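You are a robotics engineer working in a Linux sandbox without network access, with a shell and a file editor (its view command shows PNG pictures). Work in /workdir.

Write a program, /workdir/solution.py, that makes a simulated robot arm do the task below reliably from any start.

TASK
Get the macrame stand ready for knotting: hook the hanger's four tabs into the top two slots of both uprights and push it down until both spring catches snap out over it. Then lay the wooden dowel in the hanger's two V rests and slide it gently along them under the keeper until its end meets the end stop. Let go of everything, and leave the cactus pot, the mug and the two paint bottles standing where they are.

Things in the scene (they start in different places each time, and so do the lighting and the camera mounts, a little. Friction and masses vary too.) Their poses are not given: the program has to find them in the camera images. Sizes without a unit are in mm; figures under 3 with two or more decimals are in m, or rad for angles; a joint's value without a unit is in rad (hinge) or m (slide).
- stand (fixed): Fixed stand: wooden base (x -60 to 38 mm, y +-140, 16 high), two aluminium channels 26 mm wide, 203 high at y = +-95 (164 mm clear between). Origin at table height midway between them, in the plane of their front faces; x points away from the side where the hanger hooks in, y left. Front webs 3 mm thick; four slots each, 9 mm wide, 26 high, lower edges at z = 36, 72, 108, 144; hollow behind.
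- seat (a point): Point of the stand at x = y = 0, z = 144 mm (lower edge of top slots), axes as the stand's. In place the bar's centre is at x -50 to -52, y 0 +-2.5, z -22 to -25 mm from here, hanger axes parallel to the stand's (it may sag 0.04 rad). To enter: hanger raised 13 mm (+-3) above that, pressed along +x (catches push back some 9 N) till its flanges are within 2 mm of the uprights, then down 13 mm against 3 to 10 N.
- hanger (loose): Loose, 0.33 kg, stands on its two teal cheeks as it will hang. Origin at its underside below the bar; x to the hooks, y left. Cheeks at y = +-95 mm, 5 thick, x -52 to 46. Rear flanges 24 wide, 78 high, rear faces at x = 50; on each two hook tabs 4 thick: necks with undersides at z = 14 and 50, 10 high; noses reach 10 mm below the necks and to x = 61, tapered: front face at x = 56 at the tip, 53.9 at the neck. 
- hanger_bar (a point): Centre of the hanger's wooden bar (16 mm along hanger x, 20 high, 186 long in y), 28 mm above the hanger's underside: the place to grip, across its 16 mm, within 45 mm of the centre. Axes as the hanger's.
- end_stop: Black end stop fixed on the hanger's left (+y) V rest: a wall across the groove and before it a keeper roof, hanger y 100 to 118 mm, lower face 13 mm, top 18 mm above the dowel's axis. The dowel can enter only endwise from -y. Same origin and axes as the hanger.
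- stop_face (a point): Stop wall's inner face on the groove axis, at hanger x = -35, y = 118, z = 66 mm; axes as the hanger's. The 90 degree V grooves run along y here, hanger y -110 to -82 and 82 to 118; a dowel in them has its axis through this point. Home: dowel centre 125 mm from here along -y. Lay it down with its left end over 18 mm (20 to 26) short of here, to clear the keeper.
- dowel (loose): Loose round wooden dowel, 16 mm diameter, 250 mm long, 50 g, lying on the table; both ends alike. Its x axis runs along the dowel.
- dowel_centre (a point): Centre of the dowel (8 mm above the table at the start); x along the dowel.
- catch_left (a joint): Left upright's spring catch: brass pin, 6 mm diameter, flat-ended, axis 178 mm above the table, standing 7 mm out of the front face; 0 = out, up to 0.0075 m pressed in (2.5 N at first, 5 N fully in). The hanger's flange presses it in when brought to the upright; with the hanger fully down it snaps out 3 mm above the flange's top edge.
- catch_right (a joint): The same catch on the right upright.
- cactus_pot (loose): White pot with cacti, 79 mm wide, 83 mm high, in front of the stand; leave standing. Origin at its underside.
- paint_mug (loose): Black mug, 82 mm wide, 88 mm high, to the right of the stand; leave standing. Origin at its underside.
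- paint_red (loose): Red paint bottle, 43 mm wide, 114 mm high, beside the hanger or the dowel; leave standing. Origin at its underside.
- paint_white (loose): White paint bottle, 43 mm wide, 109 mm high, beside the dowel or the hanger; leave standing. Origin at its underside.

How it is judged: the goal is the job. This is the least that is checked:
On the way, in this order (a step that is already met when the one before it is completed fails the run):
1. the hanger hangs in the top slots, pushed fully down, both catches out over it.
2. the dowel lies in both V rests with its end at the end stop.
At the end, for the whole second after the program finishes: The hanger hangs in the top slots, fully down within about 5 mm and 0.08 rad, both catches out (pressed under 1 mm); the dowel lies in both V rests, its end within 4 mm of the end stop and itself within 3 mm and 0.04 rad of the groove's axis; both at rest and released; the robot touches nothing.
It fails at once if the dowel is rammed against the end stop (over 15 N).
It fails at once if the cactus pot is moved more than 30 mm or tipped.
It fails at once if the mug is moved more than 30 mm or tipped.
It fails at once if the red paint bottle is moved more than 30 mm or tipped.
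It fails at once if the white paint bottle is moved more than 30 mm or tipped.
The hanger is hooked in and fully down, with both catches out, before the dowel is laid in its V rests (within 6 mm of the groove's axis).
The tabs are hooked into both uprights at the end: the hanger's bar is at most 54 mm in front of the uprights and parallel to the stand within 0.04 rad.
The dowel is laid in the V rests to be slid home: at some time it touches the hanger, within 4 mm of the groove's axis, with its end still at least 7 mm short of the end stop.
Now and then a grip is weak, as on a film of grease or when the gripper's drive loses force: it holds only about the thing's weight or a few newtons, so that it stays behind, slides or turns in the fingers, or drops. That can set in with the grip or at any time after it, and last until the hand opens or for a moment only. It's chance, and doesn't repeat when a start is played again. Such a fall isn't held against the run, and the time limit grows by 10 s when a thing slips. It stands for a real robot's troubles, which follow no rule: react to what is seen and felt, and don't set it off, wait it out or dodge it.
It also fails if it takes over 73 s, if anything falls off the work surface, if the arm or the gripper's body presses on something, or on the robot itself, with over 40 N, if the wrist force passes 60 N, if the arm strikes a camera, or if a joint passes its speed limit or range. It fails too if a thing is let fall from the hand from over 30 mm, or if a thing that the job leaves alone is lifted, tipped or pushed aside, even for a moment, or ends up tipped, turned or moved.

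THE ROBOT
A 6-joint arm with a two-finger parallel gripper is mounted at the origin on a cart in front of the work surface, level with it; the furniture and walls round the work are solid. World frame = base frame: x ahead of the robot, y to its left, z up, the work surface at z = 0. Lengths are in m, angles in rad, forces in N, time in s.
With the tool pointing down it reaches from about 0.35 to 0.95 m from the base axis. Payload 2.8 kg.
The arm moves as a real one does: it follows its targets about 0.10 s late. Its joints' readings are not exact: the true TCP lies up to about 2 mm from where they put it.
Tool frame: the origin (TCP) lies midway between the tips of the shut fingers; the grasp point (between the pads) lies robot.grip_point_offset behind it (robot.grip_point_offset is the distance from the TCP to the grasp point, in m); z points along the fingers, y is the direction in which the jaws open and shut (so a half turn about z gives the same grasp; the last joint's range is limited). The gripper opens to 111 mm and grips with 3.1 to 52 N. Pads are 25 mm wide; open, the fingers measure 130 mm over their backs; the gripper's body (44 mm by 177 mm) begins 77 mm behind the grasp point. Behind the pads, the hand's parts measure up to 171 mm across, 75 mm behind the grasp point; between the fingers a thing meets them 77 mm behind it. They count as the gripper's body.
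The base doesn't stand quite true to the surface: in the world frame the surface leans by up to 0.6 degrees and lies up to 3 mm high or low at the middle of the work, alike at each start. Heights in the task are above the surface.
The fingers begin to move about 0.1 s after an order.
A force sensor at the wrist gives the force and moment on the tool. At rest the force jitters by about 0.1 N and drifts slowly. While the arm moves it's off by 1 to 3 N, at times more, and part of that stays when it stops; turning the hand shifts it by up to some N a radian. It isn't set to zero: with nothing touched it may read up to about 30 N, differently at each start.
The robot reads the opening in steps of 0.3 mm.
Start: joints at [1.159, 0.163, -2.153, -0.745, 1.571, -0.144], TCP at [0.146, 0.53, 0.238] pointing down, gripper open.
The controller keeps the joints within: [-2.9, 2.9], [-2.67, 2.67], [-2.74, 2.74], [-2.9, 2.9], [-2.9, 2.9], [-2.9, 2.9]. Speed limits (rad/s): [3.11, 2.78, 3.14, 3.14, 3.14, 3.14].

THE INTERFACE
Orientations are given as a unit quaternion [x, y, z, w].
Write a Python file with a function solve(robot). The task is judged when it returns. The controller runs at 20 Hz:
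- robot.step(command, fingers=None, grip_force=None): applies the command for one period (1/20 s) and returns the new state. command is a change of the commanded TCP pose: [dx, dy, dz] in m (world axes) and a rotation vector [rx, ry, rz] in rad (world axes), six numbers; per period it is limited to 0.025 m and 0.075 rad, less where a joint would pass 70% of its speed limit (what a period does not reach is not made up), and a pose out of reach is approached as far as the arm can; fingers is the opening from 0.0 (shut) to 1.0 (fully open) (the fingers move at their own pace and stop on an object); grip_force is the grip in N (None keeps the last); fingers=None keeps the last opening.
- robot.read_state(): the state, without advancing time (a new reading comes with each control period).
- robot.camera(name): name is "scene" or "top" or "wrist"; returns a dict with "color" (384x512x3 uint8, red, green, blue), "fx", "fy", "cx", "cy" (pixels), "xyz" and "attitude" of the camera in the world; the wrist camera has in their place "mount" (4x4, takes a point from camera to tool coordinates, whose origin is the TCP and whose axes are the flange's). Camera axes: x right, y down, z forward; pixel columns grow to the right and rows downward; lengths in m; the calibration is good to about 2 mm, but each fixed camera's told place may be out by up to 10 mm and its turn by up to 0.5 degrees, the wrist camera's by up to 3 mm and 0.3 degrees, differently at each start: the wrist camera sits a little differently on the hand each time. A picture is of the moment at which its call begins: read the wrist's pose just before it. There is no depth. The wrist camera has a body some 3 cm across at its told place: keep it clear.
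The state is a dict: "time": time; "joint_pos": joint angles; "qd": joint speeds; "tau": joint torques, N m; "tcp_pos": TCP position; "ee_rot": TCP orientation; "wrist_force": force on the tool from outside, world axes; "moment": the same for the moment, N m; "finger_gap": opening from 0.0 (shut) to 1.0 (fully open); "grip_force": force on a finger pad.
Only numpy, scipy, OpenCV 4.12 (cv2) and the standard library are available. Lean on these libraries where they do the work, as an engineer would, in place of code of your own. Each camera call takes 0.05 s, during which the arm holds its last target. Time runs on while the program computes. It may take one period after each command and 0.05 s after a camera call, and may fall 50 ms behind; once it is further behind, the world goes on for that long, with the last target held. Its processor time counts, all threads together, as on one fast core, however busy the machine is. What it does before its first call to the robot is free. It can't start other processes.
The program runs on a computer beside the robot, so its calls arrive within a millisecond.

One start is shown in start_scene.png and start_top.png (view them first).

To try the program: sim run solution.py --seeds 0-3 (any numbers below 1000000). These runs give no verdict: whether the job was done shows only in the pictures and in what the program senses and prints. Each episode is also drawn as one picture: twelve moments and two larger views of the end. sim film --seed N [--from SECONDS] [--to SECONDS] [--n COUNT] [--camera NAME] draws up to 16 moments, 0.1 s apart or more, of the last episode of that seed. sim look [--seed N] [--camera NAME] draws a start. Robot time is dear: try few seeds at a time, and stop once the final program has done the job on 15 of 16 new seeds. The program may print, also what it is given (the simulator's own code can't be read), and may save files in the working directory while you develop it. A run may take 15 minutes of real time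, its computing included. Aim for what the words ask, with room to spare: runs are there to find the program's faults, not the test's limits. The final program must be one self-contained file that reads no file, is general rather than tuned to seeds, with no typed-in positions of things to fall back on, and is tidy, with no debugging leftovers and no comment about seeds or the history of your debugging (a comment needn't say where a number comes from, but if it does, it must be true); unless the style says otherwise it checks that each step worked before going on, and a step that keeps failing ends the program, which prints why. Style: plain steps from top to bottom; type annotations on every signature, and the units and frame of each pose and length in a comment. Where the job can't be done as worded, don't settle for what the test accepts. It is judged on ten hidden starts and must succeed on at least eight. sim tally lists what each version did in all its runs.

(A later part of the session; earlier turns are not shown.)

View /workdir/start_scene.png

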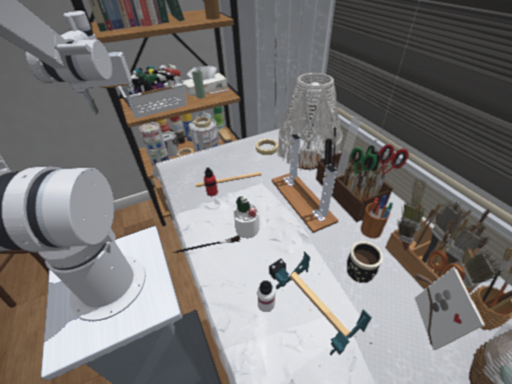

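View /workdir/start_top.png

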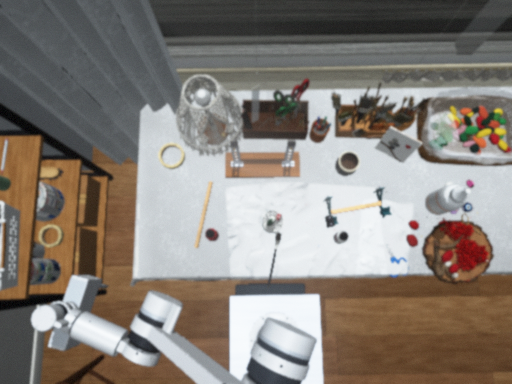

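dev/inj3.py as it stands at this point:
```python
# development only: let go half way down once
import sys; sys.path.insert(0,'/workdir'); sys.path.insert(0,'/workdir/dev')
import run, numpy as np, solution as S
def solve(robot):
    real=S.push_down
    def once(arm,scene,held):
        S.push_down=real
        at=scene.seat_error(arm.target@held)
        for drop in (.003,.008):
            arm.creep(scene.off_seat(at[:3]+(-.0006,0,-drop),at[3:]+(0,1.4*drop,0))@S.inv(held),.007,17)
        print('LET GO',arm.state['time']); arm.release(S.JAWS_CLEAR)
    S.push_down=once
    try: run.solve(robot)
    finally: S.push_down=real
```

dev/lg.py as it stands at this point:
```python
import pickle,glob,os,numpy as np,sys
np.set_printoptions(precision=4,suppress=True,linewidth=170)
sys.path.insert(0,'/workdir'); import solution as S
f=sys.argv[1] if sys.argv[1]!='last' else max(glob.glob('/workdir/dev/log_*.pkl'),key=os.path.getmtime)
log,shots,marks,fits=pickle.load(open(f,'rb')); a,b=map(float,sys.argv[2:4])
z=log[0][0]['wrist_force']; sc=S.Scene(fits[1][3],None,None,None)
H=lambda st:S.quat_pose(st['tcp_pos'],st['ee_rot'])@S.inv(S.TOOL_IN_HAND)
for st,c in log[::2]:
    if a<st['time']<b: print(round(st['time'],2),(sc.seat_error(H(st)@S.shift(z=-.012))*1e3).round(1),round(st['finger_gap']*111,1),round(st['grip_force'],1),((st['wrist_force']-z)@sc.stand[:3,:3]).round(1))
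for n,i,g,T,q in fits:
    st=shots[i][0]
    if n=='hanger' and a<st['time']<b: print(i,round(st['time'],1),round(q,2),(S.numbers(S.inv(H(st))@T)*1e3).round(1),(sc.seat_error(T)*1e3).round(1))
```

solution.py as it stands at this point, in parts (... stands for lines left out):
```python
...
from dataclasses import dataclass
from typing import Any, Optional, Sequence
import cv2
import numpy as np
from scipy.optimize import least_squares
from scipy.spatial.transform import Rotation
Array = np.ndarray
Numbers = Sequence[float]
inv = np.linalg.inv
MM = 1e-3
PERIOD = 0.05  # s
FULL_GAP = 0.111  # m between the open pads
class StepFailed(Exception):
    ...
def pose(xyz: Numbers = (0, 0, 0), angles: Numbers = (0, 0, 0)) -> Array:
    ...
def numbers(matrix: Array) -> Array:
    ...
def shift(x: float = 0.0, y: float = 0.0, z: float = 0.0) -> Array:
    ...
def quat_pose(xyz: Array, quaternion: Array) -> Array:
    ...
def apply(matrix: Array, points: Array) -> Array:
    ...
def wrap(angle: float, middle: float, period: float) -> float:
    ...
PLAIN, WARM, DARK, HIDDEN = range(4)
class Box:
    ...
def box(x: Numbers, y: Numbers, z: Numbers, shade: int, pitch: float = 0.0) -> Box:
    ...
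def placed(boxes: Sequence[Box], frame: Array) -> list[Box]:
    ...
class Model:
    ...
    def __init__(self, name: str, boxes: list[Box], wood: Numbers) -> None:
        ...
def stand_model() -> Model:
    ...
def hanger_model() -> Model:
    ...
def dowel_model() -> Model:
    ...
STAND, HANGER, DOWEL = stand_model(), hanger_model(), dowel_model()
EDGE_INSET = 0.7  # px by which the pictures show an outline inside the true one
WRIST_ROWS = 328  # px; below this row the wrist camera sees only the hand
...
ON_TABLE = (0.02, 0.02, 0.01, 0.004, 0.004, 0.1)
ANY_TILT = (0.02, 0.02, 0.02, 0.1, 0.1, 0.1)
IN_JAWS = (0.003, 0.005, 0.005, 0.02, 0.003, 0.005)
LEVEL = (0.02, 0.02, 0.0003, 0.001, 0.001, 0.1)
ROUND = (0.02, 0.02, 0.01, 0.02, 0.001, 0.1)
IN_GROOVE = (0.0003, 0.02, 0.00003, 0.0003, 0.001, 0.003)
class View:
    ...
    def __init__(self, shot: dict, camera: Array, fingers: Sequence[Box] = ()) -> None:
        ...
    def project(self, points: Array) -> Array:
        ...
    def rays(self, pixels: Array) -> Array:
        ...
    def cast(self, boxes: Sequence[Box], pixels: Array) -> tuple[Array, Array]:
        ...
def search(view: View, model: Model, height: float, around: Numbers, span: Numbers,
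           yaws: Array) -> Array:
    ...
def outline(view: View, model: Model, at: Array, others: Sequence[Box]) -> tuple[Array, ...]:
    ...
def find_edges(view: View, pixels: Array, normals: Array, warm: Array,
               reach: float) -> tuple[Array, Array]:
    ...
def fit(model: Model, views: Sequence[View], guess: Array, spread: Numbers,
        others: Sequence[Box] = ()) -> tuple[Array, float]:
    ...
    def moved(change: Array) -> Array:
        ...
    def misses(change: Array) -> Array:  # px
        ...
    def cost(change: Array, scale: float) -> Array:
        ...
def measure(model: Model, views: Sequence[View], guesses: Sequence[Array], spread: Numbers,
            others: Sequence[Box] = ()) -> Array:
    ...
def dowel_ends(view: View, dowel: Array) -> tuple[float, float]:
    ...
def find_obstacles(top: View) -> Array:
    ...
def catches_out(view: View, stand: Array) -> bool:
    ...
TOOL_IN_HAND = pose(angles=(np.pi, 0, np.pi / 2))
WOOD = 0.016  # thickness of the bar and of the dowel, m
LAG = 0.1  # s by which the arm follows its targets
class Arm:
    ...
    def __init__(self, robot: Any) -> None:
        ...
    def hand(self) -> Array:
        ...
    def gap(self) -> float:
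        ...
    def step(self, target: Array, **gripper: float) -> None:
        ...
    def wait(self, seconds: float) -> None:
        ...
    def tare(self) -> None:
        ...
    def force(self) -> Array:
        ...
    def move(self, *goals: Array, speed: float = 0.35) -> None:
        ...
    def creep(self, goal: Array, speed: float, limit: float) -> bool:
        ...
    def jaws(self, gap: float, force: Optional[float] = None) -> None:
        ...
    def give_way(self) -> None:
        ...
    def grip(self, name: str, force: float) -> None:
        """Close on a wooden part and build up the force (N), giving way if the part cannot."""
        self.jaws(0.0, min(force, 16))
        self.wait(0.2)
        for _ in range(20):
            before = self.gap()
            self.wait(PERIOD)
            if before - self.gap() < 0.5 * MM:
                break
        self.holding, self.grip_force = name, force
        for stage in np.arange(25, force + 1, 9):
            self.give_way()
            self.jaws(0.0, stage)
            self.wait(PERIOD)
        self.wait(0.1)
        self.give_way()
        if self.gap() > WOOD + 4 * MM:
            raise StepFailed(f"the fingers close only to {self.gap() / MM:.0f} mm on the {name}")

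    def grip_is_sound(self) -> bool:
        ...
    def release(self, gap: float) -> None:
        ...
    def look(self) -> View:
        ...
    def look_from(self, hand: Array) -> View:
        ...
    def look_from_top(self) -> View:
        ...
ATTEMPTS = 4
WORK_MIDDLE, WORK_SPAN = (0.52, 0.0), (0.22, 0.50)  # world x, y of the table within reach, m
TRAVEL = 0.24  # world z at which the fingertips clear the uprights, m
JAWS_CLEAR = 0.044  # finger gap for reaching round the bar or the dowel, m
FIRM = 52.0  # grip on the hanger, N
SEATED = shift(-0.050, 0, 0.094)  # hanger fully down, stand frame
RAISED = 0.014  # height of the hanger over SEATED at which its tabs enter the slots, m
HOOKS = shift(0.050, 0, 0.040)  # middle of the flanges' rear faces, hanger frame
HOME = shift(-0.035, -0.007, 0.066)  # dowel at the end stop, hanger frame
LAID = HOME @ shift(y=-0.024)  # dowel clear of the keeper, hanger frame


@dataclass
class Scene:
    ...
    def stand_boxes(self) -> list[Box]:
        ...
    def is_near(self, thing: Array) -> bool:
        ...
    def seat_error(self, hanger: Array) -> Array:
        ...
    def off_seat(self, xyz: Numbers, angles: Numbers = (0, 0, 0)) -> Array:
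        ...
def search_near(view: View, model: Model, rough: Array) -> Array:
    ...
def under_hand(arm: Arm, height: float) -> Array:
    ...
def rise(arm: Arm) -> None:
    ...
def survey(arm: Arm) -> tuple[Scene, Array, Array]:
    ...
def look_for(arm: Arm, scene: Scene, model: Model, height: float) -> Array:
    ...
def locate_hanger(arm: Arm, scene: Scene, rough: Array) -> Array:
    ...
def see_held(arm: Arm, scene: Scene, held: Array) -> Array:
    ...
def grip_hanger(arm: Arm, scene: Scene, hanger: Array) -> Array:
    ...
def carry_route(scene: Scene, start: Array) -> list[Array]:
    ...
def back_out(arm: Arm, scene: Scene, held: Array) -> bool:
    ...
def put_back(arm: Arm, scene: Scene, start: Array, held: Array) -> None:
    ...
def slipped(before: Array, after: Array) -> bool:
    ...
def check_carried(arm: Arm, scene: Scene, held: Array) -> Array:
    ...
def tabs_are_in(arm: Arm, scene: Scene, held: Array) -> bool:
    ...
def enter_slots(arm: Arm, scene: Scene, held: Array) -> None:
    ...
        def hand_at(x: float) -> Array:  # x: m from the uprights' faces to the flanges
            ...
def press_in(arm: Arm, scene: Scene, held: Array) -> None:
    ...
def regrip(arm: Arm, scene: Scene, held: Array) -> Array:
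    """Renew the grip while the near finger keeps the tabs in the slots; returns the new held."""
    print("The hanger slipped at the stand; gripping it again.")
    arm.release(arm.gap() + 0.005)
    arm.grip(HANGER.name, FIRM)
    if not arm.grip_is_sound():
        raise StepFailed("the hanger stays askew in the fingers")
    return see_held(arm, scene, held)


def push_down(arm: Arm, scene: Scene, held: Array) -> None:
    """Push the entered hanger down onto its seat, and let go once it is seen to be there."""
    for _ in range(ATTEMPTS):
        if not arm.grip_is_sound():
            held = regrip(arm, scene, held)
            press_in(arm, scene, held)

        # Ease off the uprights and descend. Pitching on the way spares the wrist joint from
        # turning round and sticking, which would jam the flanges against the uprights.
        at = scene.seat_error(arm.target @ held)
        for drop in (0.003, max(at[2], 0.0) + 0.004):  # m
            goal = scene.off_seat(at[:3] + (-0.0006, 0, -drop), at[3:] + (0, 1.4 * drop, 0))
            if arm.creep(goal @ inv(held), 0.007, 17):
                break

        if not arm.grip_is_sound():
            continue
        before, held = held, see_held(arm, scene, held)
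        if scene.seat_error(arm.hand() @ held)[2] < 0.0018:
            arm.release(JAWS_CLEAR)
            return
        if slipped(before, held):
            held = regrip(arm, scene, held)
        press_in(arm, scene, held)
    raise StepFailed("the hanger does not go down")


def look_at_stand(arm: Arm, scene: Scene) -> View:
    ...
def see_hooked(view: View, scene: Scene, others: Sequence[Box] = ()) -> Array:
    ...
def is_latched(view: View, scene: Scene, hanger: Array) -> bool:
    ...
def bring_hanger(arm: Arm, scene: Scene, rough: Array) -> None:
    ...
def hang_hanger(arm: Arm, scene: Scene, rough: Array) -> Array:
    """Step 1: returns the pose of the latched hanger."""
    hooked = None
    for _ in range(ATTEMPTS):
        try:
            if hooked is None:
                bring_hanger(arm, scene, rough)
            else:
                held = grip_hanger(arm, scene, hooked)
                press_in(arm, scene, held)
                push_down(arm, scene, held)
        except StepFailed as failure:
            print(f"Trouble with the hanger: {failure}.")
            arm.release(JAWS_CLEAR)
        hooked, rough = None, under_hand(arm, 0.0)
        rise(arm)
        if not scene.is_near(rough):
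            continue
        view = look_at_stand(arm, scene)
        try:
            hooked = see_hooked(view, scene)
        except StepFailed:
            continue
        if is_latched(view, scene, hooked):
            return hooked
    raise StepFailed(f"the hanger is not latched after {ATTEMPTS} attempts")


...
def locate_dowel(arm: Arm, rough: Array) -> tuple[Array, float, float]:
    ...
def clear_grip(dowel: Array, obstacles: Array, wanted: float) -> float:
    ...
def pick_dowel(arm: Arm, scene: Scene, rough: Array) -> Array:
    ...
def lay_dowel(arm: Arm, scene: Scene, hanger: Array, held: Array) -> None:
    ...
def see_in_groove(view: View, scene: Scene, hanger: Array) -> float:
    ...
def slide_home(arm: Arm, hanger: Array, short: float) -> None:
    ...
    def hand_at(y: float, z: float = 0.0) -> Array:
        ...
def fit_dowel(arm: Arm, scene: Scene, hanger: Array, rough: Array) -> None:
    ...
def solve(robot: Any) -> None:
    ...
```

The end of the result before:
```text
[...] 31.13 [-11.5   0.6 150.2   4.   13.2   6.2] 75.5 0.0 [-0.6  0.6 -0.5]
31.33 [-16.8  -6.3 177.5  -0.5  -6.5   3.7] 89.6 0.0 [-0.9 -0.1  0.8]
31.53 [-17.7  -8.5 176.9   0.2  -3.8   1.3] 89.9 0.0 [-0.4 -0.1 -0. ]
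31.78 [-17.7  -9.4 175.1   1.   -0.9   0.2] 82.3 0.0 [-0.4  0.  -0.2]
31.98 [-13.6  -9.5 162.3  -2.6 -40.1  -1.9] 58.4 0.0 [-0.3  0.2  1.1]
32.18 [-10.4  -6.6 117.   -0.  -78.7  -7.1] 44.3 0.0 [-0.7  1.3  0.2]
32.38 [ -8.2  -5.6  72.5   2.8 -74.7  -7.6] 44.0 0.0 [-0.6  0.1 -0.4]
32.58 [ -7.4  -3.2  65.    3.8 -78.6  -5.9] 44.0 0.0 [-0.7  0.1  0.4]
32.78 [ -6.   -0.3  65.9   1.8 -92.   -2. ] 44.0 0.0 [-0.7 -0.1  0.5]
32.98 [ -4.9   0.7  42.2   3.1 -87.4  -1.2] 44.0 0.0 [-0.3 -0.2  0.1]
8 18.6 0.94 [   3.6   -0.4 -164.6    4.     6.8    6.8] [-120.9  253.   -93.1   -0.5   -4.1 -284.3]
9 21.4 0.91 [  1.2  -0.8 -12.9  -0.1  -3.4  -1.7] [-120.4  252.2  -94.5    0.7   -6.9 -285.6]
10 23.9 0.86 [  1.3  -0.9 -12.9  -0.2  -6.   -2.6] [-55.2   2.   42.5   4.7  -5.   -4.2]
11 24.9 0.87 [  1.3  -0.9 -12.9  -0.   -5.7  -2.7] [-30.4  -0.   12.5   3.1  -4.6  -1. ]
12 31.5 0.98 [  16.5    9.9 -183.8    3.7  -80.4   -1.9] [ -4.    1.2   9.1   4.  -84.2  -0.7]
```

```bash
cd /workdir && python3 dev/lg.py last 32.9 39; python3 dev/lg.py last 9 17 | awk '$0 !~ /\] (44.0|79.9) 0.0/'; sim film --seed 105 --from 32 --to 38.1 --n 16 --camera wrist
```

```text
32.98 [ -4.9   0.7  42.2   3.1 -87.4  -1.2] 44.0 0.0 [-0.3 -0.2  0.1]
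33.08 [ -4.3   0.8  28.8   3.8 -84.7  -1.3] 44.0 0.0 [-0.2 -0.2  0. ]
33.18 [ -3.7   0.9  17.4   4.2 -82.9  -1.4] 44.0 0.0 [-0.3  0.5 -0.4]
33.28 [ -3.6   1.    9.3   4.8 -80.4  -1.5] 44.0 0.0 [-0.5  0.1 -0.2]
33.38 [ -3.5   1.1   6.9   4.8 -80.4  -1.5] 44.0 0.0 [-0.6  0.1 -0.1]
33.48 [ -3.2   1.2   7.3   4.5 -82.   -1.4] 44.0 0.0 [-0.8  0.2  0.2]
33.58 [ -3.2   1.2   7.4   4.4 -82.1  -1.4] 44.0 0.0 [-0.7  0.   0.1]
33.68 [ -3.1   1.3   7.4   5.1 -82.3  -1.4] 36.4 0.0 [-0.5  0.5  0.3]
33.78 [ -3.1   1.3   7.4   5.2 -82.3  -1.4] 24.6 0.0 [-0.5  0.   0.1]
33.88 [ -4.8   1.4   6.1   4.7 -78.8  -1.8] 16.8 15.8 [-34.3  -2.6  23.9]
33.98 [ -5.2   1.4   5.7   4.6 -78.   -1.8] 16.2 15.7 [-34.6  -3.2  24.3]
34.08 [ -5.2   1.4   5.7   4.6 -78.   -1.8] 16.2 15.7 [-34.6  -3.2  23.9]
34.18 [ -5.4   1.4   5.8   4.5 -78.5  -1.8] 16.0 15.8 [-25.7  -4.7  19.9]
34.28 [ -5.4   1.5   6.    4.4 -79.5  -1.8] 16.0 15.8 [-17.2  -5.4  14.6]
34.38 [ -5.4   1.5   6.1   4.2 -80.3  -1.8] 16.0 24.8 [-11.1  -6.7  10.6]
34.48 [ -5.4   1.5   6.1   4.2 -80.3  -1.8] 15.7 33.8 [-10.7  -6.8  10. ]
34.58 [ -5.4   1.5   6.1   4.2 -80.3  -1.8] 15.7 42.8 [-10.3  -6.6   9.6]
34.68 [ -5.4   1.5   6.1   4.2 -80.3  -1.8] 15.7 51.8 [-9.9 -7.   9.2]
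34.78 [ -5.4   1.5   6.1   4.2 -80.3  -1.8] 15.7 51.8 [-9.9 -6.9  9.3]
34.93 [ -5.4   1.5   6.1   4.2 -80.3  -1.8] 15.7 51.8 [-10.   -7.1   9.4]
35.03 [ -5.5   1.5   6.2   4.6 -78.8  -1.9] 15.7 51.8 [ 7.3 -9.5  2.9]
35.13 [ -5.3   1.4   5.9   5.9 -71.9  -2. ] 15.7 51.9 [ 2.1 -4.9  5.4]
35.23 [ -5.1   1.4   5.7   6.7 -64.7  -2.5] 15.7 51.9 [-1.7 -3.9  6.2]
35.33 [ -4.9   1.4   5.5   5.7 -57.1  -2.1] 15.7 52.0 [-7.2 -4.9  9.1]
35.43 [ -4.7   1.5   5.2   5.4 -49.7  -1.7] 15.7 52.1 [-12.4  -4.2  11.8]
35.53 [ -4.5   1.5   5.    5.3 -42.2  -1.8] 15.7 52.2 [-16.1  -4.4  13.3]
35.63 [ -4.2   1.9   4.3   6.6 -34.   -1.2] 15.7 52.1 [-4.8 -3.4  0.4]
35.73 [ -3.9   2.1   3.7   7.  -26.4  -1.2] 15.7 52.1 [-8.5 -1.9  2.7]
35.83 [ -3.6   2.4   3.3   7.5 -18.8  -0.9] 15.7 51.9 [-6.8 -1.8 -0.6]
35.93 [ -3.    2.6   3.    8.1 -11.1  -0.6] 15.7 51.9 [-4.8  0.7 -2.4]
36.03 [-2.6  2.7  3.   7.2 -2.7 -0. ] 15.7 51.9 [-15.    0.7   1. ]
36.13 [-2.4  2.7  2.9  6.9  4.5 -0.1] 15.7 51.9 [-19.2   0.9   4.3]
36.23 [-2.2  2.7  2.7  6.6 11.7 -0. ] 15.7 51.9 [-25.9   1.6   9. ]
36.33 [-2.1  2.7  2.6  6.3 14.9  0.2] 15.7 52.0 [-27.3   1.6   9.4]
36.43 [-2.1  2.7  2.6  6.2 15.1  0.3] 15.7 52.0 [-28.    1.7  10.6]
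36.53 [-2.1  2.7  2.6  6.1 15.1  0.3] 15.7 52.0 [-27.4   1.8  10.1]
36.63 [-2.1  2.7  2.6  6.  15.1  0.4] 15.7 52.0 [-27.5   1.8  10.1]
36.73 [-2.1  2.7  2.6  5.8 15.2  0.4] 15.7 52.0 [-27.7   2.1   9.9]
36.83 [-2.1  2.7  2.6  5.6 15.2  0.5] 15.7 52.0 [-29.    2.3  10.1]
36.93 [-2.1  2.7  2.6  5.3 15.3  0.6] 15.7 52.0 [-30.6   2.5   9.7]
37.03 [-2.1  2.7  2.6  5.1 15.4  0.5] 15.7 52.0 [-31.9   2.7   9.5]
37.13 [-2.1  2.7  2.3  4.7 15.8  0.3] 15.7 51.9 [-44.    4.6  24.7]
37.28 [-2.1  2.7  2.2  4.6 16.5  0.4] 15.7 51.9 [-45.5   4.3  27. ]
37.38 [-2.1  2.7  2.2  4.6 16.5  0.4] 15.7 51.9 [-45.2   4.4  27. ]
37.48 [-2.1  2.7  2.2  4.6 16.5  0.4] 15.7 51.9 [-45.5   4.5  27.1]
37.58 [-2.2  2.7  2.1  4.6 16.6  0.5] 15.7 51.9 [-45.5   4.5  27.7]
37.68 [-2.4  2.7  1.3  4.7 17.9  0.5] 16.0 51.8 [-48.6   4.   30.4]
37.83 [-2.4  2.7  1.1  4.7 18.2  0.5] 16.0 51.8 [-48.3   4.5  30. ]
37.93 [-2.4  2.7  1.1  4.7 18.2  0.5] 16.0 51.8 [-48.1   4.3  29.9]
38.03 [-2.4  2.7  1.1  4.7 18.2  0.5] 16.0 51.8 [-48.5   4.3  29.9]
38.13 [-2.5  2.7  0.6  4.7 18.9  0.5] 16.0 51.7 [-50.3   4.3  31.8]
13 34.8 0.83 [  1.   -1.2 -11.2  -3.3  -4.7  -0.9] [ -4.7   0.4   7.2   0.9 -85.1  -2.8]
14 37.1 0.83 [  0.7  -1.2 -11.1  -3.2  -6.5  -2.5] [-1.6  1.5  3.5  1.5  9.2 -2.2]
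15 37.7 0.81 [  0.5  -1.1 -11.   -1.8  -9.   -1.6] [-2.2  1.6  2.7  2.9  8.9 -1.2]
9.08 [-129.   254.9  -93.6    3.    -4.2 -292.6] 36.4 0.0 [-0.  -0.2  0.1]
9.18 [-128.9  254.9  -93.6    3.2   -4.4 -292.6] 24.6 0.0 [-0.2  0.1  0. ]
9.28 [-128.8  255.   -93.6    3.6   -4.2 -292.6] 16.0 16.0 [-0.1 -0.5 -1.1]
9.38 [-128.8  255.   -93.6    3.6   -4.2 -292.6] 16.0 25.0 [ 0.4 -0.3 -1.3]
9.48 [-128.8  255.   -93.5    3.7   -4.2 -292.7] 16.0 14.3 [-0.   0.2 -0.9]
9.58 [-128.8  255.   -93.5    3.7   -4.2 -292.6] 16.0 6.2 [-0.6  0.1 -0. ]
9.68 [-128.8  255.   -93.5    3.7   -4.2 -292.6] 16.0 6.1 [-0.5  0.4  0.1]
9.78 [-128.8  255.   -93.5    3.7   -4.2 -292.6] 16.0 6.1 [-0.6  0.1 -0.1]
9.93 [-128.8  255.   -93.5    3.7   -4.2 -292.6] 16.0 6.1 [-0.4  0.2 -0.1]
10.03 [-128.8  255.   -93.5    3.7   -4.2 -292.7] 16.0 6.1 [-0.8  0.4 -0.8]
10.13 [-128.4  255.2  -90.4    3.6   -4.3 -292.7] 16.0 6.1 [ 0.9 -0.5 -1.3]
10.23 [-127.2  255.7  -79.     3.2   -3.5 -292.6] 16.0 6.1 [-1.8 -0.1 -1.4]
10.33 [-124.7  256.7  -58.2    7.    -9.1 -292.6] 5.2 0.0 [ 0.3 -0.5  0.3]
10.43 [-122.3  257.8  -35.2   14.6  -20.5 -292.5] 0.5 0.0 [0.1 1.  1.4]
10.53 [-121.8  258.   -28.1   18.1  -25.8 -292.5] 8.4 0.0 [0.4 0.5 1.2]
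10.63 [-125.8  256.9  -33.7   10.8  -13.5 -292.5] 19.9 0.0 [-0.2 -0.5 -0.3]
10.73 [-128.   256.1  -37.6    6.    -6.3 -293.2] 32.2 0.0 [-0.3  0.1 -0.3]
10.83 [-128.8  255.9  -38.7    4.6   -4.1 -293.3] 41.9 0.0 [ 0.1 -0.   0. ]
10.93 [-129.1  255.7  -39.     4.1   -3.4 -293.3] 43.8 0.0 [0.1 0.1 0.1]
12.13 [-133.2  256.6  126.3    0.8    1.5 -293.3] 51.6 0.0 [-0.1  0.3  0.2]
12.23 [-129.3  257.8  125.9    8.7  -10.3 -293.2] 63.4 0.0 [-0.4  0.2  2.3]
12.33 [-127.3  257.9  109.3   12.5  -17.7 -294.8] 75.5 0.0 [ 0.  -0.3  1.8]
12.43 [-128.1  256.3   81.1    3.5  -11.9 -296.6] 79.4 0.0 [ 0.2  0.5 -1.5]
13.08 [-130.1  257.1   60.9   -2.6  -14.9 -292.9] 72.3 0.0 [ 0.  -0.1 -0.2]
13.18 [-128.2  257.7   60.7    3.8  -24.3 -292.9] 60.5 0.0 [-0.6  0.   1.3]
13.28 [-126.   258.5   48.6    6.5  -28.5 -288. ] 48.5 0.0 [ 0.3 -0.2  0.9]
13.38 [-125.1  259.3   24.7    6.7  -23.3 -283.7] 44.6 0.0 [-0.5 -0.5  0.3]
14.88 [-125.5  254.1  -93.9    0.9   -4.2 -288.7] 36.4 0.0 [-0.4 -0.   0.1]
14.98 [-125.3  254.1  -93.9    1.1   -4.5 -288.7] 24.6 0.0 [-0.3  0.   0.1]
15.08 [-125.3  254.2  -93.8    1.3   -4.4 -288.7] 16.0 16.0 [-0.  -0.7 -1.6]
15.18 [-125.3  254.2  -93.8    1.4   -4.4 -288.7] 16.0 25.0 [-0.1 -0.1 -1.7]
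15.28 [-125.3  254.2  -93.8    1.4   -4.4 -288.7] 16.0 14.9 [-0.2  0.2 -0.7]
15.38 [-125.3  254.2  -93.8    1.4   -4.4 -288.7] 16.0 8.4 [-0.7  0.3 -0.3]
15.48 [-125.3  254.2  -93.8    1.4   -4.4 -288.7] 16.0 8.3 [-0.8  0.3 -0.5]
15.58 [-125.3  254.2  -93.8    1.4   -4.4 -288.7] 16.0 8.3 [-0.6  0.1 -0.4]
15.73 [-125.3  254.2  -93.8    1.4   -4.4 -288.7] 16.0 8.3 [-0.8  0.3 -0.4]
15.83 [-125.2  254.3  -93.6    1.7   -4.7 -288.7] 16.0 8.3 [-1.6  0.3 -1.4]
15.93 [-124.4  254.6  -89.6    2.6   -6.1 -288.6] 16.0 8.3 [-0.7  0.2 -2. ]
16.03 [-123.   255.1  -77.9    2.4   -5.9 -288.6] 16.0 8.3 [-1.2  0.  -1.9]
16.13 [-120.5  256.1  -57.     6.2  -11.7 -288.6] 4.7 0.0 [ 0.1  0.5 -0.5]
16.23 [-117.7  257.3  -33.9   14.   -23.6 -288.5] 0.5 0.0 [-0.8 -0.1  1.1]
16.33 [-117.9  257.3  -27.3   16.7  -27.6 -288.6] 8.1 0.0 [0.2 0.5 0.3]
16.43 [-121.9  256.   -33.1    8.6  -15.3 -288.6] 19.9 0.0 [-0.4  0.1  0.1]
16.53 [-124.2  255.3  -37.3    3.6   -7.7 -288.6] 32.2 0.0 [ 0.2  0.4 -0.2]
16.63 [-125.   255.   -38.6    2.    -5.3 -288.6] 41.9 0.0 [ 0.1  0.  -0.3]
16.73 [-125.4  255.1  -38.8    2.2   -4.2 -288.7] 43.8 0.0 [0.3 0.4 0.2]
5 9.8 0.9 [  1.2  -0.9 -13.3  -1.6  -3.1  -1.4] [-128.1  253.9  -94.7    2.1   -7.4 -294.1]
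6 12.8 0.94 [   3.    -0.3 -164.6    4.5    6.     6.3] [-125.1  253.9  -93.1    0.1   -5.1 -288.9]
7 15.6 0.89 [  1.2  -0.8 -12.9  -0.3  -3.1  -1.3] [-124.5  253.1  -94.6    1.1   -7.6 -290. ]
picture: /workdir/pics/part_8_105.png
```

```bash
cd /workdir && python3 - <<'E'
s=open('solution.py').read()
def rep(a,b):
    global s
    assert s.count(a)==1,(a,s.count(a))
    s=s.replace(a,b)
rep('''        if self.gap() > WOOD + 4 * MM:
            raise StepFailed(f"the fingers close only to {self.gap() / MM:.0f} mm on the {name}")
''','''        if not self.grip_is_sound():
            raise StepFailed(f"the grip on the {name} is weak or askew "
                             f"({self.state['grip_force']:.0f} N at {self.gap() / MM:.1f} mm)")
''')
rep('''    if not arm.grip_is_sound():
        raise StepFailed("the hanger stays askew in the fingers")
''','')
rep('''    """Push the entered hanger down onto its seat, and let go once it is seen to be there."""''',
'''    """Push the entered hanger down as far as it goes, and let go once it is seen to be hooked."""''')
rep('''            press_in(arm, scene, held)

        # Ease''','''            press_in(arm, scene, held)
        if scene.seat_error(arm.hand() @ held)[2] < NOSE:
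            arm.give_way()  # the noses now keep it in, and pressing only adds friction

        # Ease''')
rep('''        if scene.seat_error(arm.hand() @ held)[2] < 0.0018:
''','''        if tabs_are_in(arm, scene, held) and scene.seat_error(arm.hand() @ held)[2] < 0.6 * NOSE:
''')
rep('''HOOKS = shift(''','''NOSE = 0.010  # length by which the tabs' noses reach down behind the uprights' webs, m
HOOKS = shift(''')
rep('''            else:
                held = grip_hanger(arm, scene, hooked)''','''            else:
                held = grip_hanger(arm, scene, hooked)''')
open('solution.py','w').write(s)
import pickle,glob,numpy as np,collections
c=collections.Counter()
for f in glob.glob('dev/log_*.pkl'):
    try: log=pickle.load(open(f,'rb'))[0]
    except: continue
    for st,_ in log:
        if 9<st['grip_force']<13 and st['time']>24 and st['finger_gap']*111>10: c[(round(st['finger_gap']*111,1),round(st['grip_force']))]+=1
print(c)
E
sim run dev/inj3.py --seeds 105-106 | grep -v "fit "; python3 dev/lg.py last 21 30 | awk 'NR%2==0 || /^[0-9]+ /'
```

```text
Counter({(15.7, 12): 2570, (15.7, 11): 105, (15.2, 12): 104, (15.5, 12): 3})
seed 105: ran (54.18 s, 0.57 s of it while the program computed)
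  peaks (forces smoothed over 0.04 s; joint_speed as a share of its limit): {'wrist_N': 40.59, 'joint_speed': 0.4}
  printed:
    /workdir/dev/log_6917_22736.pkl
    LET GO 17.8167
    Done: the hanger is latched and the dowel lies at the end stop.
seed 106: ran (52.74 s, 0.49 s of it while the program computed)
  peaks (forces smoothed over 0.04 s; joint_speed as a share of its limit): {'wrist_N': 26.34, 'joint_speed': 0.38}
  printed:
    /workdir/dev/log_1582_22736.pkl
    LET GO 17.7
    Done: the hanger is latched and the dowel lies at the end stop.
seed 105 drawn, picture: /workdir/pics/film_49_105.png
seed 106 drawn, picture: /workdir/pics/film_49_106.png
2 run
21.17 [ -6.1  -0.1  66.2  -0.3 -91.6  -1.9] 44.0 0.0 [-1.  -0.1  0.9]
21.37 [ -5.1   0.8  42.5   1.1 -87.1  -1.1] 44.0 0.0 [-0.3  0.4  0.1]
21.57 [ -3.9   1.   17.6   2.2 -82.6  -1.2] 44.0 0.0 [-0.8  0.5  0. ]
21.77 [ -3.7   1.2   7.1   2.8 -80.   -1.3] 44.0 0.0 [-0.6  0.2 -0.3]
21.97 [ -3.3   1.4   7.7   3.2 -81.9  -1.3] 44.0 0.0 [-0.6 -0.1  0.2]
22.17 [ -3.3   1.4   7.7   3.2 -81.9  -1.3] 24.6 0.0 [-0.5 -0.1  0.1]
22.37 [ -5.3   1.5   6.    2.6 -77.8  -1.6] 16.0 15.7 [-31.8  -3.3  22.8]
22.57 [ -5.4   1.5   6.1   2.5 -78.3  -1.6] 16.0 15.8 [-24.2  -4.4  18.5]
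22.77 [ -5.5   1.6   6.5   2.2 -80.2  -1.6] 16.0 24.9 [-9.2 -6.3  8.7]
22.97 [ -5.5   1.6   6.5   2.2 -80.3  -1.7] 15.7 42.8 [-8.7 -6.4  8.1]
23.17 [ -5.5   1.6   6.5   2.2 -80.3  -1.7] 15.7 51.8 [-8.3 -6.4  8. ]
23.42 [ -5.5   1.6   6.5   2.6 -78.8  -1.7] 15.7 51.8 [ 8.  -9.   2.9]
23.62 [ -5.2   1.5   6.1   5.1 -64.7  -2.4] 15.7 51.9 [-2.  -3.6  6.3]
23.82 [ -4.7   1.5   5.6   4.  -49.7  -1.7] 15.7 52.1 [-12.   -4.5  11.9]
24.02 [ -4.2   1.9   4.6   5.1 -34.2  -1.4] 15.7 52.2 [-10.8  -2.4   6.1]
24.22 [ -3.6   2.4   3.6   6.4 -18.9  -0.8] 15.7 52.2 [-11.2  -1.4   3.8]
24.42 [-2.7  2.7  3.2  7.1 -4.7 -0.3] 15.7 51.9 [-8.8 -1.4 -1. ]
24.62 [-2.3  2.7  2.8  6.3  9.8 -0.1] 15.7 51.9 [-22.7   0.4  10.9]
24.82 [-2.2  2.7  3.   6.3 12.4  0.1] 15.7 52.0 [-7.9 -1.9 -4. ]
25.02 [-2.2  2.7  3.   6.3 12.3  0.1] 15.7 52.0 [-7.5 -1.9 -3.9]
25.22 [-2.2  2.7  3.   6.3 12.4  0.1] 15.7 52.0 [-7.4 -0.7 -3.8]
25.42 [-2.2  2.7  3.   6.3 12.4  0.1] 15.7 52.0 [-7.1 -0.5 -3.7]
25.62 [-2.2  2.7  2.8  6.1 12.6  0.1] 15.7 51.9 [-19.3   2.4   9.3]
25.82 [-2.2  2.6  1.6  6.2 14.3  0.1] 15.7 52.0 [-11.2   1.3   3.5]
26.02 [-2.1  2.5  0.3  6.1 16.2 -0.4] 15.7 52.0 [-18.5   2.3   9.8]
26.22 [-2.2  2.4 -0.8  5.  17.9  0. ] 15.7 52.1 [-31.2   2.5  24.7]
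26.47 [-0.8  2.3  0.2  3.9 15.6  0.6] 23.3 0.0 [-0.4  0.3 -0.1]
26.67 [ 1.2  1.9  0.4  3.9 15.5  0.6] 42.7 0.0 [-0.4  0.2 -0.1]
26.87 [ 0.6  1.8 -1.5  4.7 24.3  0.5] 44.0 0.0 [-0.1  0.2 -0.5]
27.07 [-1.1  2.2 22.   6.9 35.7  0.5] 44.0 0.0 [ 0.2 -0.1 -0.7]
27.27 [ 0.6  2.3 77.3  4.6 24.7  0.5] 44.0 0.0 [-0.1 -0.1 -0.7]
27.47 [  1.    2.5 121.5   3.2  18.6   0.5] 44.0 0.0 [-0.8 -0.3  0.2]
27.67 [  0.3   2.7 130.8   3.7  20.6   0.5] 44.0 0.0 [-0.7  0.2  0.1]
27.87 [ -3.3   3.5 134.3   4.2  25.9   5.3] 63.4 0.0 [-0.1  0.5 -1.4]
28.07 [-14.7  -3.  168.7  -0.8   2.6   7.5] 87.0 0.0 [-0.1  0.2  0.8]
28.27 [-18.2  -7.8 176.7  -1.9  -2.9   3. ] 89.9 0.0 [-0.5 -0.5 -0.2]
28.52 [-17.7  -9.3 176.    0.3  -2.1   0.6] 89.9 0.0 [-0.2  0.1 -0.2]
28.72 [-18.3 -15.3 175.2   1.4  -1.  -27.2] 108.2 0.0 [-0.   0.2  1.1]
28.92 [ -33.2  -46.8  165.1    3.6    8.5 -182.4] 110.9 0.0 [-0.5 -0.4  0.8]
29.12 [ -54.   -88.5  160.3    3.5    4.  -385.9] 111.1 0.0 [-0.8 -0.8  0.3]
29.32 [ -76.7 -129.   154.3    4.2    2.  -590.2] 111.1 0.0 [ 0.6 -0.3 -0.2]
29.52 [-101.1 -168.3  148.2    5.5    0.5 -794.6] 111.1 0.0 [0.5 0.2 0.4]
29.72 [-126.9 -205.9  142.5    7.4   -0.9 -998.9] 111.1 0.0 [ 0.  -0.7 -0.4]
29.92 [ -153.6  -241.9   139.9    12.6    -6.2 -1203.3] 111.1 0.0 [ 0.  -0.2 -0.4]
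9 23.2 0.84 [  1.   -1.1 -11.4  -2.   -4.6  -1.2] [ -4.8   0.4   7.4   0.3 -84.9  -2.8]
10 26.2 0.81 [  0.7  -1.2 -11.2  -4.6  -6.6  -1.8] [-1.8  1.3  0.3  0.4 11.2 -1.8]
11 28.4 0.93 [  16.9   11.  -187.5    1.1  -30.4   -1.5] [ -2.1   2.3   2.8   0.5 -33.5   0.3]
```

```bash
cd /workdir && awk 'length>100{print "long: "FNR}' solution.py; python3 - <<'E'
import ast,re
s=open('/workdir/solution.py').read(); t=ast.parse(s)
for n in ast.walk(t):
    if isinstance(n,ast.FunctionDef):
        a=n.args; bad=[x.arg for x in a.args+a.kwonlyargs+[y for y in (a.vararg,a.kwarg) if y] if x.annotation is None and x.arg!='self']
        if bad or n.returns is None: print('unannotated',n.name,bad)
        if len(re.findall(r'\b'+n.name+r'\b',s))<2: print('unused',n.name)
for n in set(re.findall(r'\b[A-Z][A-Z_]{2,}\b',s)):
    if len(re.findall(r'\b'+n+r'\b',s))<2: print('once',n)
E
md5sum solution.py; sim run solution.py --seeds 200-203
```

```text
unused solve
once MORPH_OPEN
once BORDER_REPLICATE
once TCP
258f7b7323766e0abfd34975060173a8  solution.py
seed 200: ran (46.78 s, 0.48 s of it while the program computed)
  peaks (forces smoothed over 0.04 s; joint_speed as a share of its limit): {'wrist_N': 31.57, 'joint_speed': 0.38}
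  printed:
    Done: the hanger is latched and the dowel lies at the end stop.
seed 201: ran (45.56 s, 0.56 s of it while the program computed)
  peaks (forces smoothed over 0.04 s; joint_speed as a share of its limit): {'wrist_N': 27.1, 'joint_speed': 0.36}
  printed:
    Done: the hanger is latched and the dowel lies at the end stop.
seed 202: ran (45.5 s, 0.5 s of it while the program computed)
  peaks (forces smoothed over 0.04 s; joint_speed as a share of its limit): {'wrist_N': 30.32, 'joint_speed': 0.34}
  printed:
    Done: the hanger is latched and the dowel lies at the end stop.
seed 203: ran (46.02 s, 0.42 s of it while the program computed)
  peaks (forces smoothed over 0.04 s; joint_speed as a share of its limit): {'wrist_N': 27.32, 'joint_speed': 0.41}
  printed:
    Done: the hanger is latched and the dowel lies at the end stop.
seed 200 drawn, picture: /workdir/pics/film_53_200.png
seed 201 drawn, picture: /workdir/pics/film_53_201.png
seed 202 drawn, picture: /workdir/pics/film_53_202.png
seed 203 drawn, picture: /workdir/pics/film_53_203.png
4 run
```

```bash
cd /workdir && sim run solution.py --seeds 204-207 | grep -v drawn
```

```text
seed 204: ran (45.96 s, 0.56 s of it while the program computed)
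  peaks (forces smoothed over 0.04 s; joint_speed as a share of its limit): {'wrist_N': 28.13, 'joint_speed': 0.38}
  printed:
    Done: the hanger is latched and the dowel lies at the end stop.
seed 205: ran (45.63 s, 0.53 s of it while the program computed)
  peaks (forces smoothed over 0.04 s; joint_speed as a share of its limit): {'wrist_N': 28.6, 'joint_speed': 0.37}
  printed:
    Done: the hanger is latched and the dowel lies at the end stop.
seed 206: ran (44.5 s, 0.75 s of it while the program computed)
  peaks (forces smoothed over 0.04 s; joint_speed as a share of its limit): {'wrist_N': 30.59, 'joint_speed': 0.35}
  printed:
    Done: the hanger is latched and the dowel lies at the end stop.
seed 207: ran (46.83 s, 0.43 s of it while the program computed)
  peaks (forces smoothed over 0.04 s; joint_speed as a share of its limit): {'wrist_N': 28.86, 'joint_speed': 0.38}
  printed:
    Done: the hanger is latched and the dowel lies at the end stop.
4 run
```

```bash
cd /workdir && sim run solution.py --seeds 208-211 | grep -v drawn
```

```text
seed 208: ran (51.63 s, 0.47 s of it while the program computed)
  peaks (forces smoothed over 0.04 s; joint_speed as a share of its limit): {'wrist_N': 27.08, 'joint_speed': 0.38}
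  printed:
    Trouble with the hanger: the grip on the hanger is weak or askew (33 N at 16.0 mm).
    Done: the hanger is latched and the dowel lies at the end stop.
seed 209: ran (51.82 s, 0.52 s of it while the program computed)
  peaks (forces smoothed over 0.04 s; joint_speed as a share of its limit): {'wrist_N': 29.18, 'joint_speed': 0.37}
  printed:
    Trouble with the hanger: the grip on the hanger is weak or askew (20 N at 16.0 mm).
    Done: the hanger is latched and the dowel lies at the end stop.
seed 210: ran (47.26 s, 0.51 s of it while the program computed)
  peaks (forces smoothed over 0.04 s; joint_speed as a share of its limit): {'wrist_N': 29.14, 'joint_speed': 0.38}
  printed:
    Done: the hanger is latched and the dowel lies at the end stop.
seed 211: ran (45.07 s, 0.42 s of it while the program computed)
  peaks (forces smoothed over 0.04 s; joint_speed as a share of its limit): {'wrist_N': 28.8, 'joint_speed': 0.35}
  printed:
    Done: the hanger is latched and the dowel lies at the end stop.
4 run
```

```bash
cd /workdir && sim run solution.py --seeds 212-215 | grep -v drawn; sim tally; md5sum solution.py; python3 - <<'E'
import cv2,glob,os,numpy as np
ims=[]
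for s in range(200,216):
    f=max(glob.glob(f'/workdir/pics/film_*_{s}.png'),key=os.path.getmtime)
    im=cv2.imread(f)[675:1075,200:560].copy(); cv2.putText(im,str(s),(5,25),0,.8,(0,0,255),2); ims.append(im)
for k in (0,1):
    cv2.imwrite(f'/workdir/dev/ends{k}.png',np.vstack([np.hstack(ims[i:i+4]) for i in (8*k,8*k+4)]))
E
```

View /workdir/dev/ends0.png

View /workdir/dev/ends1.png

```text
seed 212: ran (50.28 s, 0.57 s of it while the program computed)
  peaks (forces smoothed over 0.04 s; joint_speed as a share of its limit): {'wrist_N': 28.27, 'joint_speed': 0.42}
  printed:
    Done: the hanger is latched and the dowel lies at the end stop.
seed 213: ran (44.17 s, 0.57 s of it while the program computed)
  peaks (forces smoothed over 0.04 s; joint_speed as a share of its limit): {'wrist_N': 28.92, 'joint_speed': 0.36}
  printed:
    Done: the hanger is latched and the dowel lies at the end stop.
seed 214: ran (44.54 s, 0.94 s of it while the program computed)
  peaks (forces smoothed over 0.04 s; joint_speed as a share of its limit): {'wrist_N': 27.48, 'joint_speed': 0.36}
  printed:
    Done: the hanger is latched and the dowel lies at the end stop.
seed 215: ran (45.55 s, 0.55 s of it while the program computed)
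  peaks (forces smoothed over 0.04 s; joint_speed as a share of its limit): {'wrist_N': 27.95, 'joint_speed': 0.37}
  printed:
    Done: the hanger is latched and the dowel lies at the end stop.
4 run
versions 1-1: 1 runs
version 2, dev/p1.py: 1 runs, on seeds 0; peak wrist force 2 N, highest fall 0 mm, largest shift of a thing to be left alone 0 mm
version 3, dev/run.py: 1 runs, on seeds 0; peak wrist force 60 N, highest fall 0 mm, largest shift of a thing to be left alone 0 mm
version 4, dev/run.py: 1 runs, on seeds 1; peak wrist force 59 N, highest fall 0 mm, largest shift of a thing to be left alone 0 mm
version 5, dev/run.py: 3 runs, on seeds 2-4; peak wrist force 39 N, highest fall 15 mm, largest shift of a thing to be left alone 0 mm
version 6, dev/run.py: 14 runs, on seeds 2-12,103,105; peak wrist force 72 N, highest fall 0 mm, largest shift of a thing to be left alone 0 mm
version 7, dev/inj.py: 2 runs, on seeds 13-14; peak wrist force 4 N, highest fall 0 mm, largest shift of a thing to be left alone 0 mm
version 8, dev/inj.py: 2 runs, on seeds 13-14; peak wrist force 33 N, highest fall 111 mm, largest shift of a thing to be left alone 0 mm
version 9, dev/inj.py: 11 runs, on seeds 14-18,105; peak wrist force 67 N, highest fall 170 mm, largest shift of a thing to be left alone 0 mm
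version 10, dev/inj2.py: 2 runs, on seeds 19-20; peak wrist force 33 N, highest fall 0 mm, largest shift of a thing to be left alone 0 mm
version 11, solution.py: 8 runs, on seeds 100-107; peak wrist force 39 N, highest fall 0 mm, largest shift of a thing to be left alone 0 mm
version 12, dev/inj3.py: 3 runs, on seeds 105-106; peak wrist force 60 N, highest fall 0 mm, largest shift of a thing to be left alone 0 mm
version 13, solution.py as it stands: 16 runs, on seeds 200-215; peak wrist force 32 N, highest fall 0 mm, largest shift of a thing to be left alone 0 mm
258f7b7323766e0abfd34975060173a8  solution.py
```

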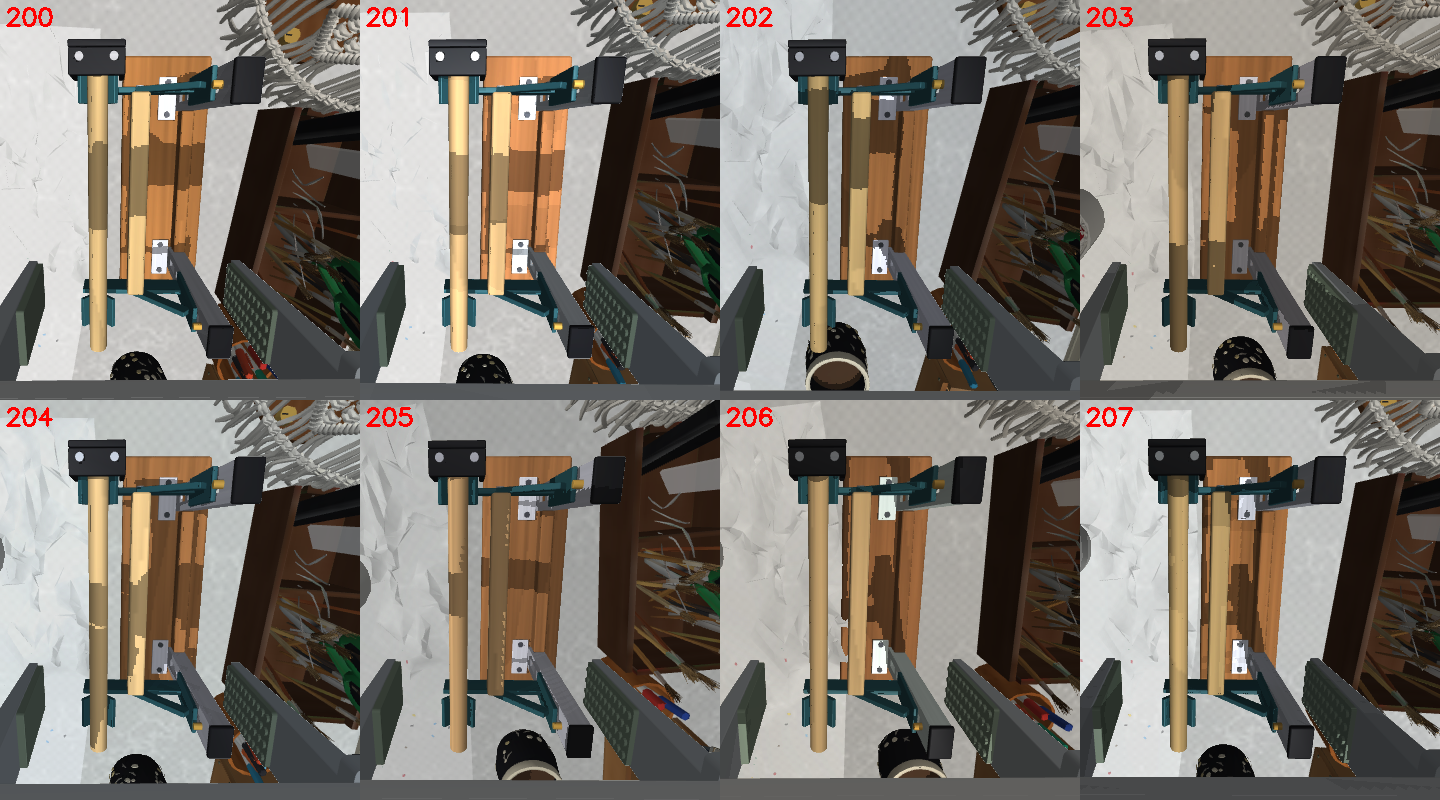

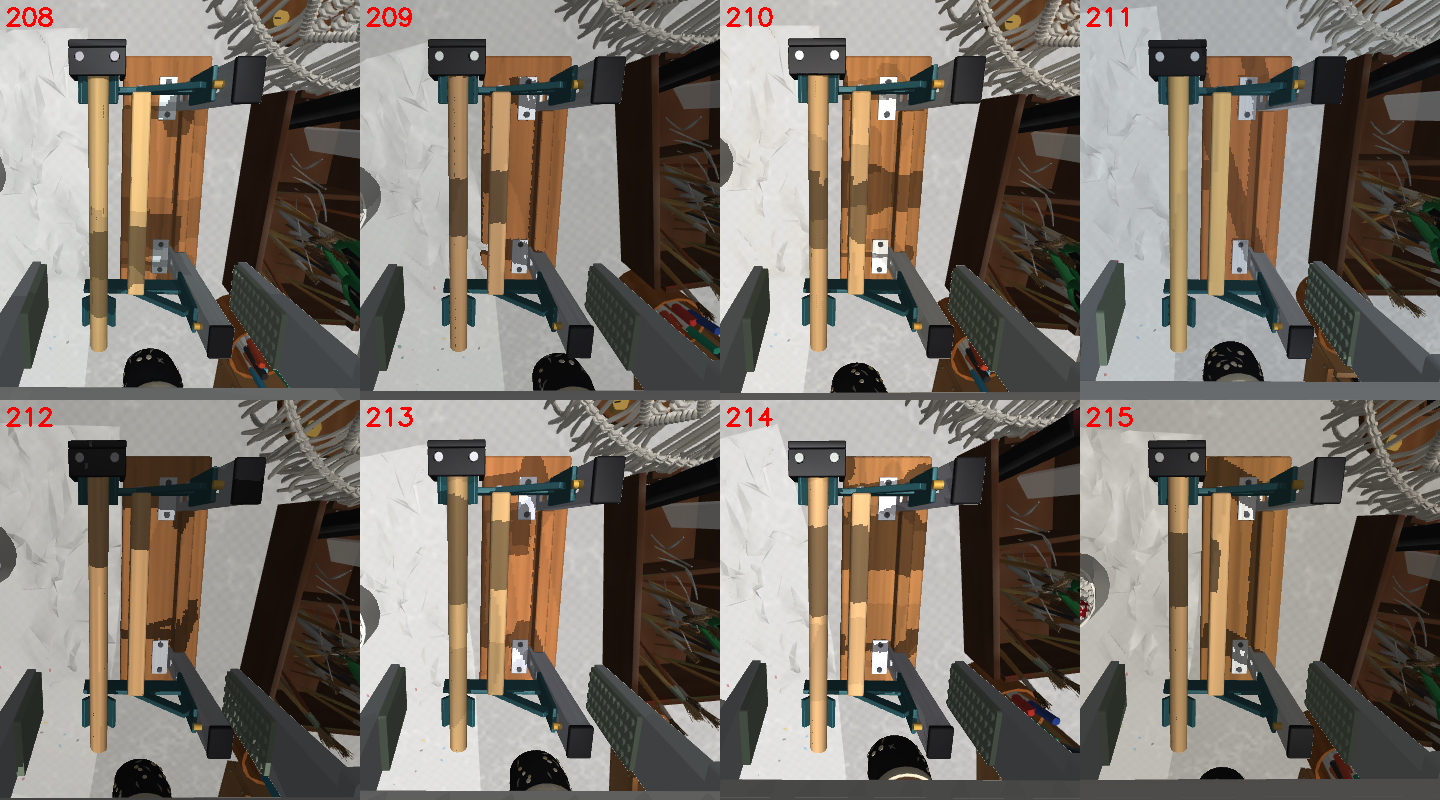

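```bash
cd /workdir && sim film --seed 212 --from 5 --to 50 --n 16 --camera wrist && cp $(ls -t pics/part_*_212.png | head -1) dev/f212.png
```

View /workdir/dev/f212.png

```text
picture: /workdir/pics/part_9_212.png
```

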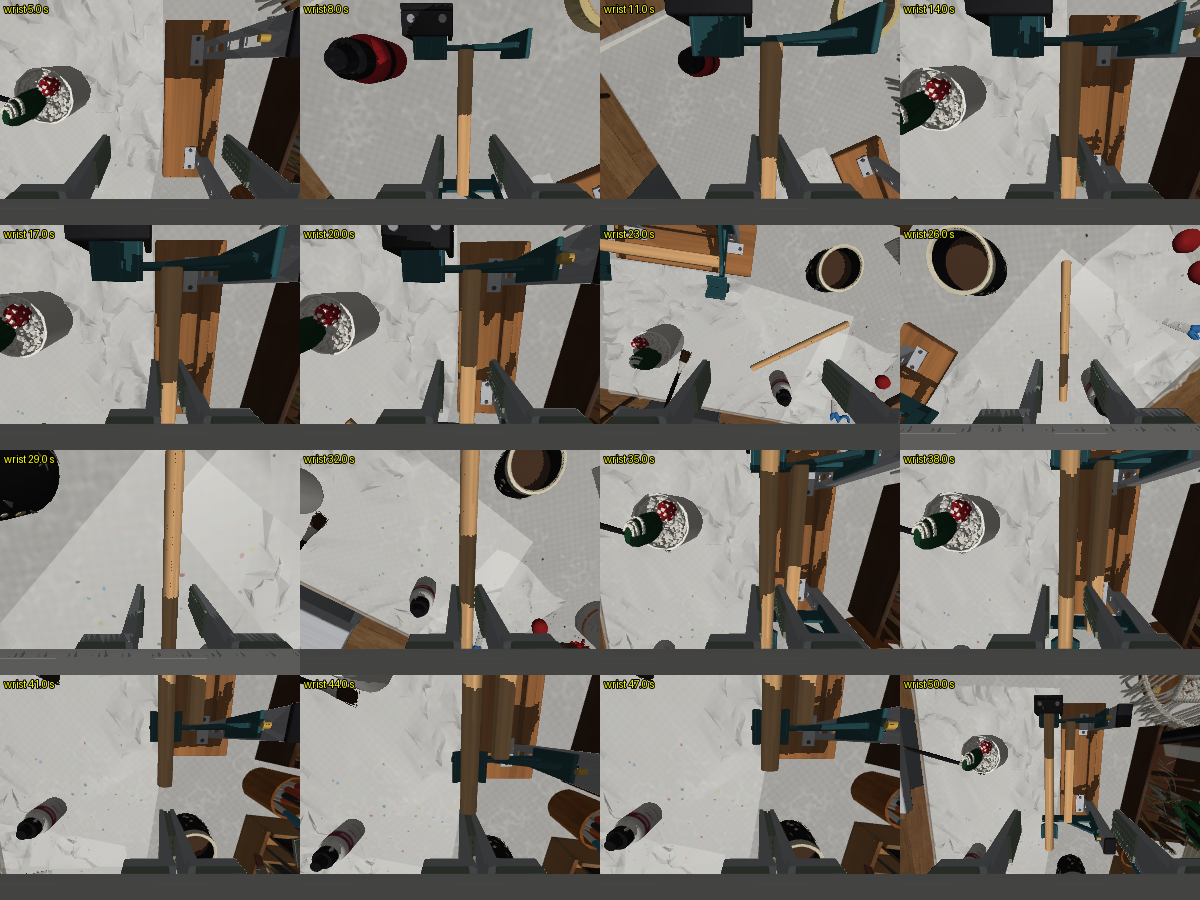

